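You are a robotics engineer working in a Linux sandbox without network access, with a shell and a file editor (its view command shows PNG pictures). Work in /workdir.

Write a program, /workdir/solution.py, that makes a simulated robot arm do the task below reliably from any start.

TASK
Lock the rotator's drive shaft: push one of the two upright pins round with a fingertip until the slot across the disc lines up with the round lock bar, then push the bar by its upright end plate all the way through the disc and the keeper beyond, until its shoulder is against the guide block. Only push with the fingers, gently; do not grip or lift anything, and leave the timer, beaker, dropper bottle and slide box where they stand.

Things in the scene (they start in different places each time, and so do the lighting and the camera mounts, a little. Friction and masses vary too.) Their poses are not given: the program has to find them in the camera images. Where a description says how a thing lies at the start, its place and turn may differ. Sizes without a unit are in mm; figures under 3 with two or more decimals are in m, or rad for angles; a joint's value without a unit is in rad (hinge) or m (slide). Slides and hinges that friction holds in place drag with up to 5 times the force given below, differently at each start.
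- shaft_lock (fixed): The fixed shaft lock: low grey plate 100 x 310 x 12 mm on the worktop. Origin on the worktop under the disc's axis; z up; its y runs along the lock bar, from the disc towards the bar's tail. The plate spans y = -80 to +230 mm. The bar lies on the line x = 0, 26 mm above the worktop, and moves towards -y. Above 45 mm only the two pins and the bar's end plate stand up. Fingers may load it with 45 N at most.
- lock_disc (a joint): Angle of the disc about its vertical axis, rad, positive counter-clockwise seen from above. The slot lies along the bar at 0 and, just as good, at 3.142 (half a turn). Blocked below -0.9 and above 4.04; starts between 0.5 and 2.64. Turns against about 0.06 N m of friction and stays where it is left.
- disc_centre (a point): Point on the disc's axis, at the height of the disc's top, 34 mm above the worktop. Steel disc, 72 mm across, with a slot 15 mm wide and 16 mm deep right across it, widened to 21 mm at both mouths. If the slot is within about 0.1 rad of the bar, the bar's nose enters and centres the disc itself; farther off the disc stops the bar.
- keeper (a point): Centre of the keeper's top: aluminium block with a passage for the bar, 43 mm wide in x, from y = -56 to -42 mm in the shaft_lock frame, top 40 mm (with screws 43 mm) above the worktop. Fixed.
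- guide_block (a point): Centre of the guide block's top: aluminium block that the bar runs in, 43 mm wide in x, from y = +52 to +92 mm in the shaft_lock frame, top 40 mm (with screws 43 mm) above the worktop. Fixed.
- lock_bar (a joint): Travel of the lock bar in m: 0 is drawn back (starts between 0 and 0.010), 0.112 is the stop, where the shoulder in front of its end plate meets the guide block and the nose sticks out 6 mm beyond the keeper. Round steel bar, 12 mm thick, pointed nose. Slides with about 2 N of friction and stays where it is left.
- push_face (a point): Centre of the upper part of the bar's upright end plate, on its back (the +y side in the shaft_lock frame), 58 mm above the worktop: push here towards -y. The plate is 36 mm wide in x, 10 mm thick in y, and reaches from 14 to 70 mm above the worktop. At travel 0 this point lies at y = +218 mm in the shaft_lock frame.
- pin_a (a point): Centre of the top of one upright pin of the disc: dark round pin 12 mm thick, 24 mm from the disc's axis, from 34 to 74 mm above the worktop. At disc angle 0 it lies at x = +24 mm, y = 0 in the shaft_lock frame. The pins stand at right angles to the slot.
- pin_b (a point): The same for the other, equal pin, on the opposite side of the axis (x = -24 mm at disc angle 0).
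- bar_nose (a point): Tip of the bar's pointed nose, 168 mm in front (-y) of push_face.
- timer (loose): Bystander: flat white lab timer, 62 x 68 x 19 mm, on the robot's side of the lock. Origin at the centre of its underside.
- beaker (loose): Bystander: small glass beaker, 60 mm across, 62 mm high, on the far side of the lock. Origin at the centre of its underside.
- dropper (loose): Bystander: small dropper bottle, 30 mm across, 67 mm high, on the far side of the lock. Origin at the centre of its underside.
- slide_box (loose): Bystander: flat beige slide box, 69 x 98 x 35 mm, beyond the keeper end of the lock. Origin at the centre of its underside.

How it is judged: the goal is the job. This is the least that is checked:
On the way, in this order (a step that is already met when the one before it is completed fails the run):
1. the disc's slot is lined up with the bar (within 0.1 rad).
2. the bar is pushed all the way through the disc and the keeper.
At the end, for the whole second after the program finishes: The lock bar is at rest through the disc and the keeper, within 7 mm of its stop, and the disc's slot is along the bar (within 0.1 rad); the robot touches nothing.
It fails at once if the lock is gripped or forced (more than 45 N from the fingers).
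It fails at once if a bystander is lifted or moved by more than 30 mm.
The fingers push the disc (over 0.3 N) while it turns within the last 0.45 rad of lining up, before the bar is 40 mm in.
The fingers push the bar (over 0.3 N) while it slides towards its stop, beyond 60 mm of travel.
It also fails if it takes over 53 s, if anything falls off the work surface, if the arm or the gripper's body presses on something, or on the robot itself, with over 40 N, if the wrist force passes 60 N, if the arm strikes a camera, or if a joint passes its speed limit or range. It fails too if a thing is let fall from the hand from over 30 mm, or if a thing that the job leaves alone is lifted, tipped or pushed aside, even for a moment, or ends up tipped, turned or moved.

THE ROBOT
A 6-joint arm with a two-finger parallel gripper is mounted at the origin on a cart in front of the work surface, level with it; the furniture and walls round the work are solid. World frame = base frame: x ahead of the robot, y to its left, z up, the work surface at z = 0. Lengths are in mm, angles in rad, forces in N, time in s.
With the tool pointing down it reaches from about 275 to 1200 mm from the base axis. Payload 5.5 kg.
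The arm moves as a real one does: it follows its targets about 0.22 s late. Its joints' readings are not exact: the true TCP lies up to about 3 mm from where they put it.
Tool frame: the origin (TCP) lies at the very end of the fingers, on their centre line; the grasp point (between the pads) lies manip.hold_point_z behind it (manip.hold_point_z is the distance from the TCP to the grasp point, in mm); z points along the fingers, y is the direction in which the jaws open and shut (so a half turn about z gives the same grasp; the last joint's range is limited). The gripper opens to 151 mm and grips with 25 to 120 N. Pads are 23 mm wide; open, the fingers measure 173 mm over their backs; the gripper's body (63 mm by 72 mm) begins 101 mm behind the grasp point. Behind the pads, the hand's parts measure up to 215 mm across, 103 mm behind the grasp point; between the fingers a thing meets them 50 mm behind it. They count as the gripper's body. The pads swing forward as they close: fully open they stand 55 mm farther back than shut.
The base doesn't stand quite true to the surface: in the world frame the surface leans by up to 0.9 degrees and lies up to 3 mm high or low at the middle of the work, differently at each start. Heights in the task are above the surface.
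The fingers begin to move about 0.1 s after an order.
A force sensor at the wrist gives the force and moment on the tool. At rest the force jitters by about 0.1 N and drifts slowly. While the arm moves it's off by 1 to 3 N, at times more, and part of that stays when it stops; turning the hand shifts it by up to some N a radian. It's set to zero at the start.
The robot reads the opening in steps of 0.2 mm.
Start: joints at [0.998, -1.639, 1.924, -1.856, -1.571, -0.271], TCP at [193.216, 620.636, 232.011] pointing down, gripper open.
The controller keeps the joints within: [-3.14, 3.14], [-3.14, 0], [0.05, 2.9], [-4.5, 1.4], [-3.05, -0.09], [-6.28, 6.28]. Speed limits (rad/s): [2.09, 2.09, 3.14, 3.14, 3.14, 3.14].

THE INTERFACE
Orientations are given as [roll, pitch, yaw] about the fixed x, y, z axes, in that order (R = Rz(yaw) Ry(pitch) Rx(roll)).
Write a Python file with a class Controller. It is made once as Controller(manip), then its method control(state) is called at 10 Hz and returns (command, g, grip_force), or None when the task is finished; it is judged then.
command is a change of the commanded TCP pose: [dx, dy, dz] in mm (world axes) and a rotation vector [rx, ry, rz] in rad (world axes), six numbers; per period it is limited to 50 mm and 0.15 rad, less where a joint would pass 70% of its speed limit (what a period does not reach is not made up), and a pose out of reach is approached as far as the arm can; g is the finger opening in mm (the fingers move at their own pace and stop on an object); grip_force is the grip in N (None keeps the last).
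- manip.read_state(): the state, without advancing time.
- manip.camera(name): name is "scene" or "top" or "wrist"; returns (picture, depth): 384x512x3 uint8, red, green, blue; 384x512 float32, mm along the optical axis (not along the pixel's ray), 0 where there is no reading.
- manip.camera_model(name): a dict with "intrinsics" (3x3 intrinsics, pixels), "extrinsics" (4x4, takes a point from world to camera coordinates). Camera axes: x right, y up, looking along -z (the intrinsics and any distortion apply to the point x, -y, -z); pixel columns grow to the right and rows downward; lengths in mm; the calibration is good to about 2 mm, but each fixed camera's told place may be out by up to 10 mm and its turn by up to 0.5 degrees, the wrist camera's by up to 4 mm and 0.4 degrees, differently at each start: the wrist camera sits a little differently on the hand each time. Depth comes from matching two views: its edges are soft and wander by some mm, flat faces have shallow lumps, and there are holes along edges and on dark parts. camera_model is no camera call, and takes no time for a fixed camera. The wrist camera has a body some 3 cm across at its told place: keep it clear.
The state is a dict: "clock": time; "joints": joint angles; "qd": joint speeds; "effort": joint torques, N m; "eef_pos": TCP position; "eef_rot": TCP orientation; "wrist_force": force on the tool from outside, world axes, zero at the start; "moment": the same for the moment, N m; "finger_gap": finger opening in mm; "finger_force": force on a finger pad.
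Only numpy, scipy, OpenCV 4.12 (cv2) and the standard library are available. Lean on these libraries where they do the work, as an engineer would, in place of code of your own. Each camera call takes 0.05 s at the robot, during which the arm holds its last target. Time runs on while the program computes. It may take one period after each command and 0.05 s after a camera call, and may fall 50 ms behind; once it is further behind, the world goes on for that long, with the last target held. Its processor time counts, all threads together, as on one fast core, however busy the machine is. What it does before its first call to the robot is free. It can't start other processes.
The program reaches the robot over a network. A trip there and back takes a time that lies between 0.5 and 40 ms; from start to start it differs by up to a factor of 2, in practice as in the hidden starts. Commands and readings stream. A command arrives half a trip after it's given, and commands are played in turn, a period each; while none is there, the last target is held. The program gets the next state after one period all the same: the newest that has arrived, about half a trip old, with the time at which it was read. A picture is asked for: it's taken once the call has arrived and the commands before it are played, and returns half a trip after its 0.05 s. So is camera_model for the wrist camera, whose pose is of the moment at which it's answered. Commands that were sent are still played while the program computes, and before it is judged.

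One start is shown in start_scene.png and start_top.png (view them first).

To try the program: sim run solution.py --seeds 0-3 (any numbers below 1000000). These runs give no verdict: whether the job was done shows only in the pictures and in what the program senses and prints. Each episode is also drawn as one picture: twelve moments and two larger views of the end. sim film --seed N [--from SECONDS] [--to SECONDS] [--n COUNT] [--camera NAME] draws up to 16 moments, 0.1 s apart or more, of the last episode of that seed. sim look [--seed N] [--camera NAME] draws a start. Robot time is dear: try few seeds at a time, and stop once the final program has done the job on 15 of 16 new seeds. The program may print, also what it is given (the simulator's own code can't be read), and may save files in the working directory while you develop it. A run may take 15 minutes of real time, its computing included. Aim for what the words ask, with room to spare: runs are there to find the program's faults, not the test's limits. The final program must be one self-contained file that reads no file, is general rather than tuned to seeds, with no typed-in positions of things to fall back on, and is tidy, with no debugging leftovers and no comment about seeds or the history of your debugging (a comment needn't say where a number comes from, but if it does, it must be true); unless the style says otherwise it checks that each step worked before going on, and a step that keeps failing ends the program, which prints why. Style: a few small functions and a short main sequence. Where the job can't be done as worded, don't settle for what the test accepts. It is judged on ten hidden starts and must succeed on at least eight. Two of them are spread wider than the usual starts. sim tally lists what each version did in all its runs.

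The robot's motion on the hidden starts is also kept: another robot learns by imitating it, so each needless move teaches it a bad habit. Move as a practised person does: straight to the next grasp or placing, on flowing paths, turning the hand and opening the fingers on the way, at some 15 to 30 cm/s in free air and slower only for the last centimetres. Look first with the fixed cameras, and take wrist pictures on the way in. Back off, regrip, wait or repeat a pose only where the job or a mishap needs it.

View /workdir/start_scene.png

View /workdir/start_top.png

```bash
cd /workdir; ls -la; sim --help; sim run --help; sim look --help; sim film --help; nproc; python3 -c "import matplotlib; print('mpl')"
```

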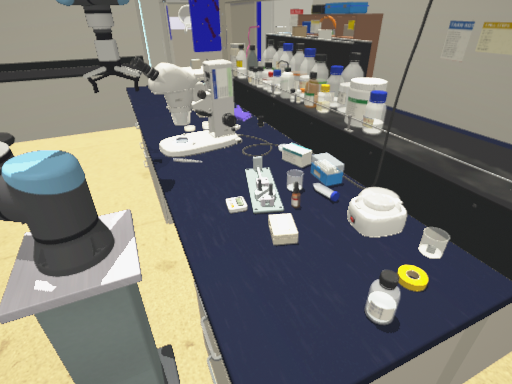

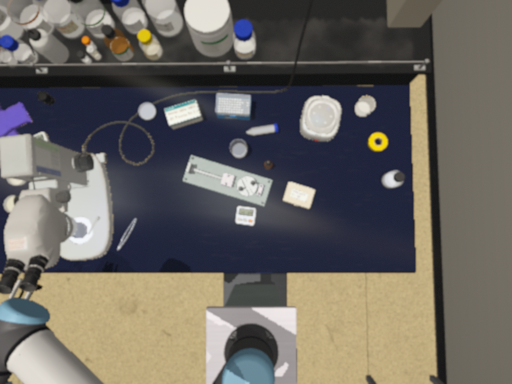

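```text
total 476
drwxr-xr-x  3 agent agent   4096 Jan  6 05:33 .
drwxr-xr-x 23 root  root    4096 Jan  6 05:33 ..
drwxr-xr-x  2 agent agent   4096 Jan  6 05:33 pics
-rw-r--r--  1 agent agent 234984 Jan  1  1970 start_scene.png
-rw-r--r--  1 agent agent 233533 Jan  1  1970 start_top.png
usage: sim [-h] {run,look,film,tally} ...

positional arguments:
  {run,look,film,tally}

options:
  -h, --help            show this help message and exit
usage: sim run [-h] [--seeds SEEDS] [--film] program

positional arguments:
  program

options:
  -h, --help     show this help message and exit
  --seeds SEEDS
  --film
usage: sim look [-h] [--seed SEED] [--camera CAMERA]

options:
  -h, --help       show this help message and exit
  --seed SEED
  --camera CAMERA
usage: sim film [-h] [--seed SEED] [--from START] [--to STOP] [--n N]
                [--camera CAMERA]

options:
  -h, --help       show this help message and exit
  --seed SEED
  --from START
  --to STOP
  --n N
  --camera CAMERA
4
Traceback (most recent call last):
  File "<string>", line 1, in <module>
    import matplotlib; print('mpl')
    ^^^^^^^^^^^^^^^^^
ModuleNotFoundError: No module named 'matplotlib'
```

```bash
cd /workdir; mkdir -p data; cat > grab.py <<'E'
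import numpy as np, pickle, time, os
class Controller:
    def __init__(s, manip):
        s.m=manip
    def control(s, st):
        d={'state':st,'hold':s.m.hold_point_z}
        for n in ('top','scene','wrist'):
            d[n]=(s.m.camera(n), s.m.camera_model(n))
        k=len(os.listdir('/workdir/data'))
        pickle.dump(d,open('/workdir/data/s%d.pkl'%k,'wb'))
        np.set_printoptions(precision=3,suppress=True)
        if k==0:
            print(st,d['hold'],[a for a in dir(s.m) if a[0]!='_'])
            for n in ('top','scene','wrist'): print(n,d[n][1])
        return None
E
sim run grab.py --seeds 0; sim look --seed 1 --camera wrist; ls pics data
```

```text
seed 0: ran (1.51 s)
  peaks (forces smoothed over 0.04 s; joint_speed as a share of its limit): {'wrist_N': 0.04, 'joint_speed': 0.0}
  printed:
    {'clock': 0.0, 'joints': array([ 0.998, -1.639,  1.924, -1.856, -1.571, -0.271]), 'qd': array([ 0.001, -0.   , -0.001, -0.   , -0.001, -0.   ]), 'effort': array([  0.034, -40.542, -47.119,  -4.522,  -0.029,   0.003]), 'eef_pos': array([193.216, 620.627, 232.004]), 'eef_rot': array([3.142, 0.   , 1.269]), 'wrist_force': array([0., 0., 0.]), 'moment': array([-0.   , -0.001,  0.001]), 'finger_force': 0.0, 'finger_gap': 150.72} 18.0 ['Unreachable', 'camera', 'camera_model', 'hold_point_z', 'read_state']
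    top {'intrinsics': array([[384.232,   0.   , 257.793],
           [  0.   , 384.232, 192.775],
           [  0.   ,   0.   ,   1.   ]]), 'extrinsics': array([[   -0.   ,    -1.   ,    -0.007,   -16.47 ],
           [    0.999,    -0.001,     0.051,  -551.051],
           [   -0.051,    -0.007,     0.999, -1364.867],
           [    0.   ,     0.   ,     0.   ,     1.   ]])}
    scene {'intrinsics': array([[299.523,   0.   , 255.721],
           [  0.   , 299.523, 189.787],
           [  0.   ,   0.   ,   1.   ]]), 'extrinsics': array([[   0.899,   -0.436,   -0.035, -486.349],
           [   0.243,    0.431,    0.869, -174.698],
           [  -0.364,   -0.79 ,    0.494, -809.208],
           [   0.   ,    0.   ,    0.   ,    1.   ]])}
    wrist {'intrinsics': array([[337.198,   0.   , 258.022],
           [  0.   , 337.198, 194.288],
           [  0.   ,   0.   ,   1.   ]]), 'extrinsics': array([[   0.955,   -0.297,    0.001,   22.917],
           [   0.28 ,    0.898,   -0.339, -544.525],
           [   0.1  ,    0.324,    0.941, -680.606],
           [   0.   ,    0.   ,    0.   ,    1.   ]])}
1 run
picture: /workdir/pics/look_1.png
data:
s0.pkl

pics:
look_1.png
```

```bash
cd /workdir; sim run grab.py --seeds 1-7; cat > v.py <<'E'
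import pickle,cv2,numpy as np
rows=[]
for k in range(8):
    d=pickle.load(open(f'data/s{k}.pkl','rb'))
    rows.append(d['top'][0][0][:,:,::-1])
cv2.imwrite('pics/tops.png',np.vstack([np.hstack(rows[i:i+3]+[rows[0]*0]*(i==6)) for i in (0,3,6)]))
E
python3 v.py; ls pics; python3 -c "import scipy;print(scipy.__version__)"
```

View /workdir/pics/tops.png

View /workdir/pics/look_1.png

```text
seed 1: ran (1.52 s)
  peaks (forces smoothed over 0.04 s; joint_speed as a share of its limit): {'wrist_N': 0.03, 'joint_speed': 0.0}
seed 2: ran (1.52 s)
  peaks (forces smoothed over 0.04 s; joint_speed as a share of its limit): {'wrist_N': 0.05, 'joint_speed': 0.0}
seed 3: ran (1.51 s)
  peaks (forces smoothed over 0.04 s; joint_speed as a share of its limit): {'wrist_N': 0.07, 'joint_speed': 0.0}
seed 4: ran (1.52 s)
  peaks (forces smoothed over 0.04 s; joint_speed as a share of its limit): {'wrist_N': 0.04, 'joint_speed': 0.0}
seed 5: ran (1.51 s)
  peaks (forces smoothed over 0.04 s; joint_speed as a share of its limit): {'wrist_N': 0.03, 'joint_speed': 0.0}
seed 6: ran (1.53 s)
  peaks (forces smoothed over 0.04 s; joint_speed as a share of its limit): {'wrist_N': 0.04, 'joint_speed': 0.0}
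seed 7: ran (1.5 s)
  peaks (forces smoothed over 0.04 s; joint_speed as a share of its limit): {'wrist_N': 0.04, 'joint_speed': 0.0}
7 run
look_1.png
tops.png
1.16.1
```

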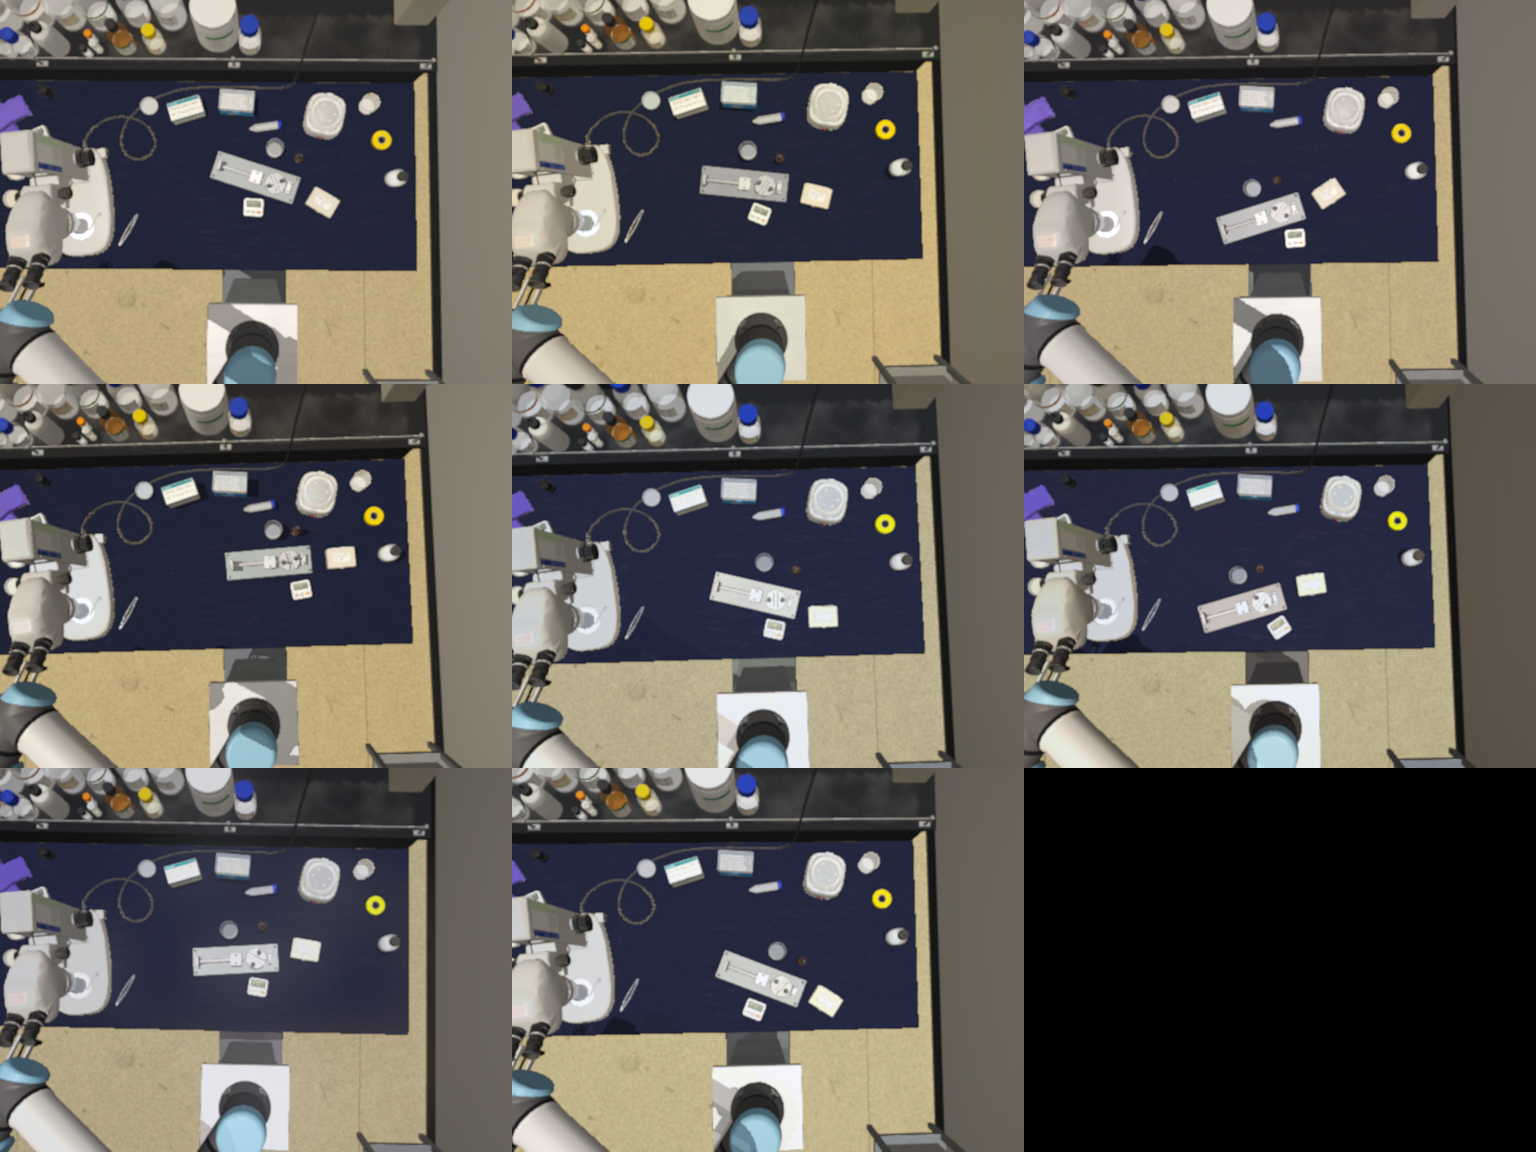

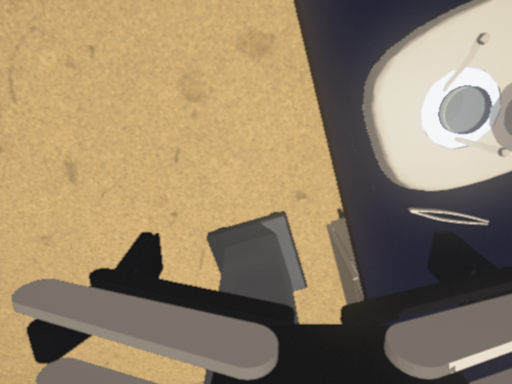

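```bash
cd /workdir; cat > lib.py <<'E'
import pickle,cv2,numpy as np
def cloud(dep,m):
    K=m['intrinsics'];E=np.linalg.inv(m['extrinsics'])
    v,u=np.mgrid[:dep.shape[0],:dep.shape[1]]
    p=np.stack([(u-K[0,2])/K[0,0]*dep,-(v-K[1,2])/K[1,1]*dep,-dep],-1)
    return p@E[:3,:3].T+E[:3,3]
def col(z,lo,hi,ok):
    c=cv2.applyColorMap(np.clip((z-lo)/(hi-lo)*255,0,255).astype(np.uint8),cv2.COLORMAP_TURBO);c[~ok]=0;return c
E
cat > v.py <<'E'
from lib import *
out=[]
for k in (0,3,4):
    d=pickle.load(open(f'data/s{k}.pkl','rb'))
    (im,dep),m=d['top'];P=cloud(dep,m)
    s=np.s_[120:260,180:360]
    out.append(np.hstack([cv2.resize(x[s],None,fx=3.5,fy=3.5,interpolation=cv2.INTER_NEAREST) for x in (im[:,:,::-1],col(P[...,2],-15,75,dep>0))]))
cv2.imwrite('pics/a.png',np.vstack(out))
d=pickle.load(open(f'data/s0.pkl','rb'))
print(d['top'][1].keys())
H=np.full((130,160),-100.)
for n in ('top','scene'):
    (im,dep),m=d[n];P=cloud(dep,m)[dep>0]
    i=((1100-P[:,0])/10).astype(int);j=((1000-P[:,1])/10).astype(int);ok=(i>=0)&(i<130)&(j>=0)&(j<160)
    np.maximum.at(H,(i[ok],j[ok]),P[ok,2])
cv2.imwrite('pics/b.png',cv2.resize(col(H,0,500,H>-100),None,fx=6,fy=6,interpolation=cv2.INTER_NEAREST))
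np.set_printoptions(linewidth=250)
print(np.arange(1000,200,-30)[8:])
for i in range(20,100,3): print(1100-10*i,[int(H[i:i+3,j:j+3].max()) for j in range(24,80,3)])
from scipy.spatial.transform import Rotation as R
T=np.eye(4);T[:3,:3]=R.from_euler('xyz',d['state']['eef_rot']).as_matrix();T[:3,3]=d['state']['eef_pos']
print(np.round(np.linalg.inv(T)@np.linalg.inv(d['wrist'][1]['extrinsics']),3))
for n in ('top','scene'):print(np.linalg.inv(d[n][1]['extrinsics'])[:3,3])
E
python3 v.py
```

View /workdir/pics/a.png

View /workdir/pics/b.png

```text
dict_keys(['intrinsics', 'extrinsics'])
[760 730 700 670 640 610 580 550 520 490 460 430 400 370 340 310 280 250 220]
900 [72, 72, 22, 23, 22, 22, 22, 20, 21, 20, 25, 30, 35, 34, 64, 65, 69, 78, 80]
870 [26, 26, 25, 23, 22, 23, 22, 21, 20, 23, 24, 32, 38, 31, 22, 76, 81, 79, 79]
840 [27, 25, 26, 27, 25, 24, 23, 26, 24, 26, 30, 21, 33, 49, 44, 77, 80, 82, 79]
810 [38, 22, 24, 24, 26, 29, 28, 27, 23, 25, 25, 20, 22, 20, 21, 71, 80, 77, 39]
780 [104, 46, 24, 24, 31, 34, 30, 22, 21, 26, 19, 21, 21, 24, 21, 19, 22, 22, 17]
750 [-100, 54, 242, 147, 37, 40, 20, 22, 23, 25, 19, 20, 19, 21, 18, 21, 21, 23, 17]
720 [-100, -100, 372, 386, 391, 391, 362, 112, 38, 24, 23, 19, 19, 23, 23, 18, 24, 28, 33]
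690 [-100, -100, 394, 396, 395, 396, 388, 167, 21, 23, 24, 25, 21, 20, 19, 18, 18, 23, 21]
660 [-100, -100, 370, 399, 399, 397, 392, 170, 24, 21, 20, 20, 20, 20, 20, 20, 18, 18, 19]
630 [184, -100, 357, 399, 398, 398, 394, 153, 55, 20, 21, 19, 20, 20, 21, 19, 18, 20, 18]
600 [42, 249, 351, 395, 399, 397, 394, 58, 56, 20, 22, 21, 20, 18, 17, 20, 19, 18, 20]
570 [47, 243, 276, 315, 323, 328, 317, 289, 58, 20, 20, 20, 21, 20, 19, 18, 18, 18, 19]
540 [43, 249, 304, 346, 359, 357, 354, 290, 56, 28, 23, 24, 24, 21, 19, 19, 19, 18, 20]
510 [-100, 58, 307, 360, 371, 375, 372, 356, 59, 23, 23, 24, 23, 21, 21, 20, 20, 19, 21]
480 [208, 281, 326, 378, 388, 392, 391, 374, 58, 22, 20, 21, 20, 19, 19, 19, 19, 19, 19]
450 [209, 392, 394, 382, 400, 400, 401, 384, 58, 24, 26, 24, 23, 22, 21, 23, 18, 20, 19]
420 [391, 182, 397, 379, 404, 405, 403, 394, 57, 26, 27, 24, 22, 21, 20, 21, 20, 19, 19]
390 [36, 50, 268, 368, 398, 402, 401, 391, 57, 30, 29, 22, 21, 20, 18, 19, 20, 19, 19]
360 [30, 44, 54, 365, 406, 407, 409, 406, 52, 28, 25, 24, 24, 22, 21, 19, 19, 21, 19]
330 [144, 154, 231, 295, 429, 437, 436, 437, 24, 622, 677, 680, 22, 22, 21, 19, 19, 22, 19]
300 [283, 49, 348, 387, 436, 437, 432, 431, 488, 661, 685, 687, 680, 21, 21, 20, 19, 19, 18]
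270 [261, -100, 364, 345, 608, 461, 421, 611, 455, 604, 691, 698, 696, 688, -100, -100, -100, -100, -100]
240 [-100, 366, 553, 562, 601, 604, 607, -100, 606, 607, 691, 701, 706, 709, 707, 697, -100, -100, -100]
210 [352, 147, 159, 380, 387, 538, 607, 605, -100, 607, 684, 700, 711, 719, 721, 719, 710, -100, -100]
180 [536, -100, 356, 549, 592, 603, 604, 603, 604, 621, 669, 652, 693, -100, -100, -100, 697, -100, -100]
150 [344, -100, 614, 387, 387, 388, -100, 609, 607, 614, 623, -100, -100, -100, 560, -57, -49, -23, -6]
120 [372, -100, 614, 378, 378, 179, -100, -100, 610, 608, -100, -100, -100, 487, -100, -100, -100, -100, -18]
[[ 0.00000e+00  9.41000e-01  3.39000e-01  9.28270e+01]
 [ 1.00000e+00  0.00000e+00 -1.00000e-03 -2.34690e+01]
 [-1.00000e-03  3.39000e-01 -9.41000e-01 -2.23959e+02]
 [ 0.00000e+00  0.00000e+00  0.00000e+00  1.00000e+00]]
[ 481.16540556  -26.53048014 1390.88676388]
[ 185.3737108  -775.90118778  534.30795298]
```

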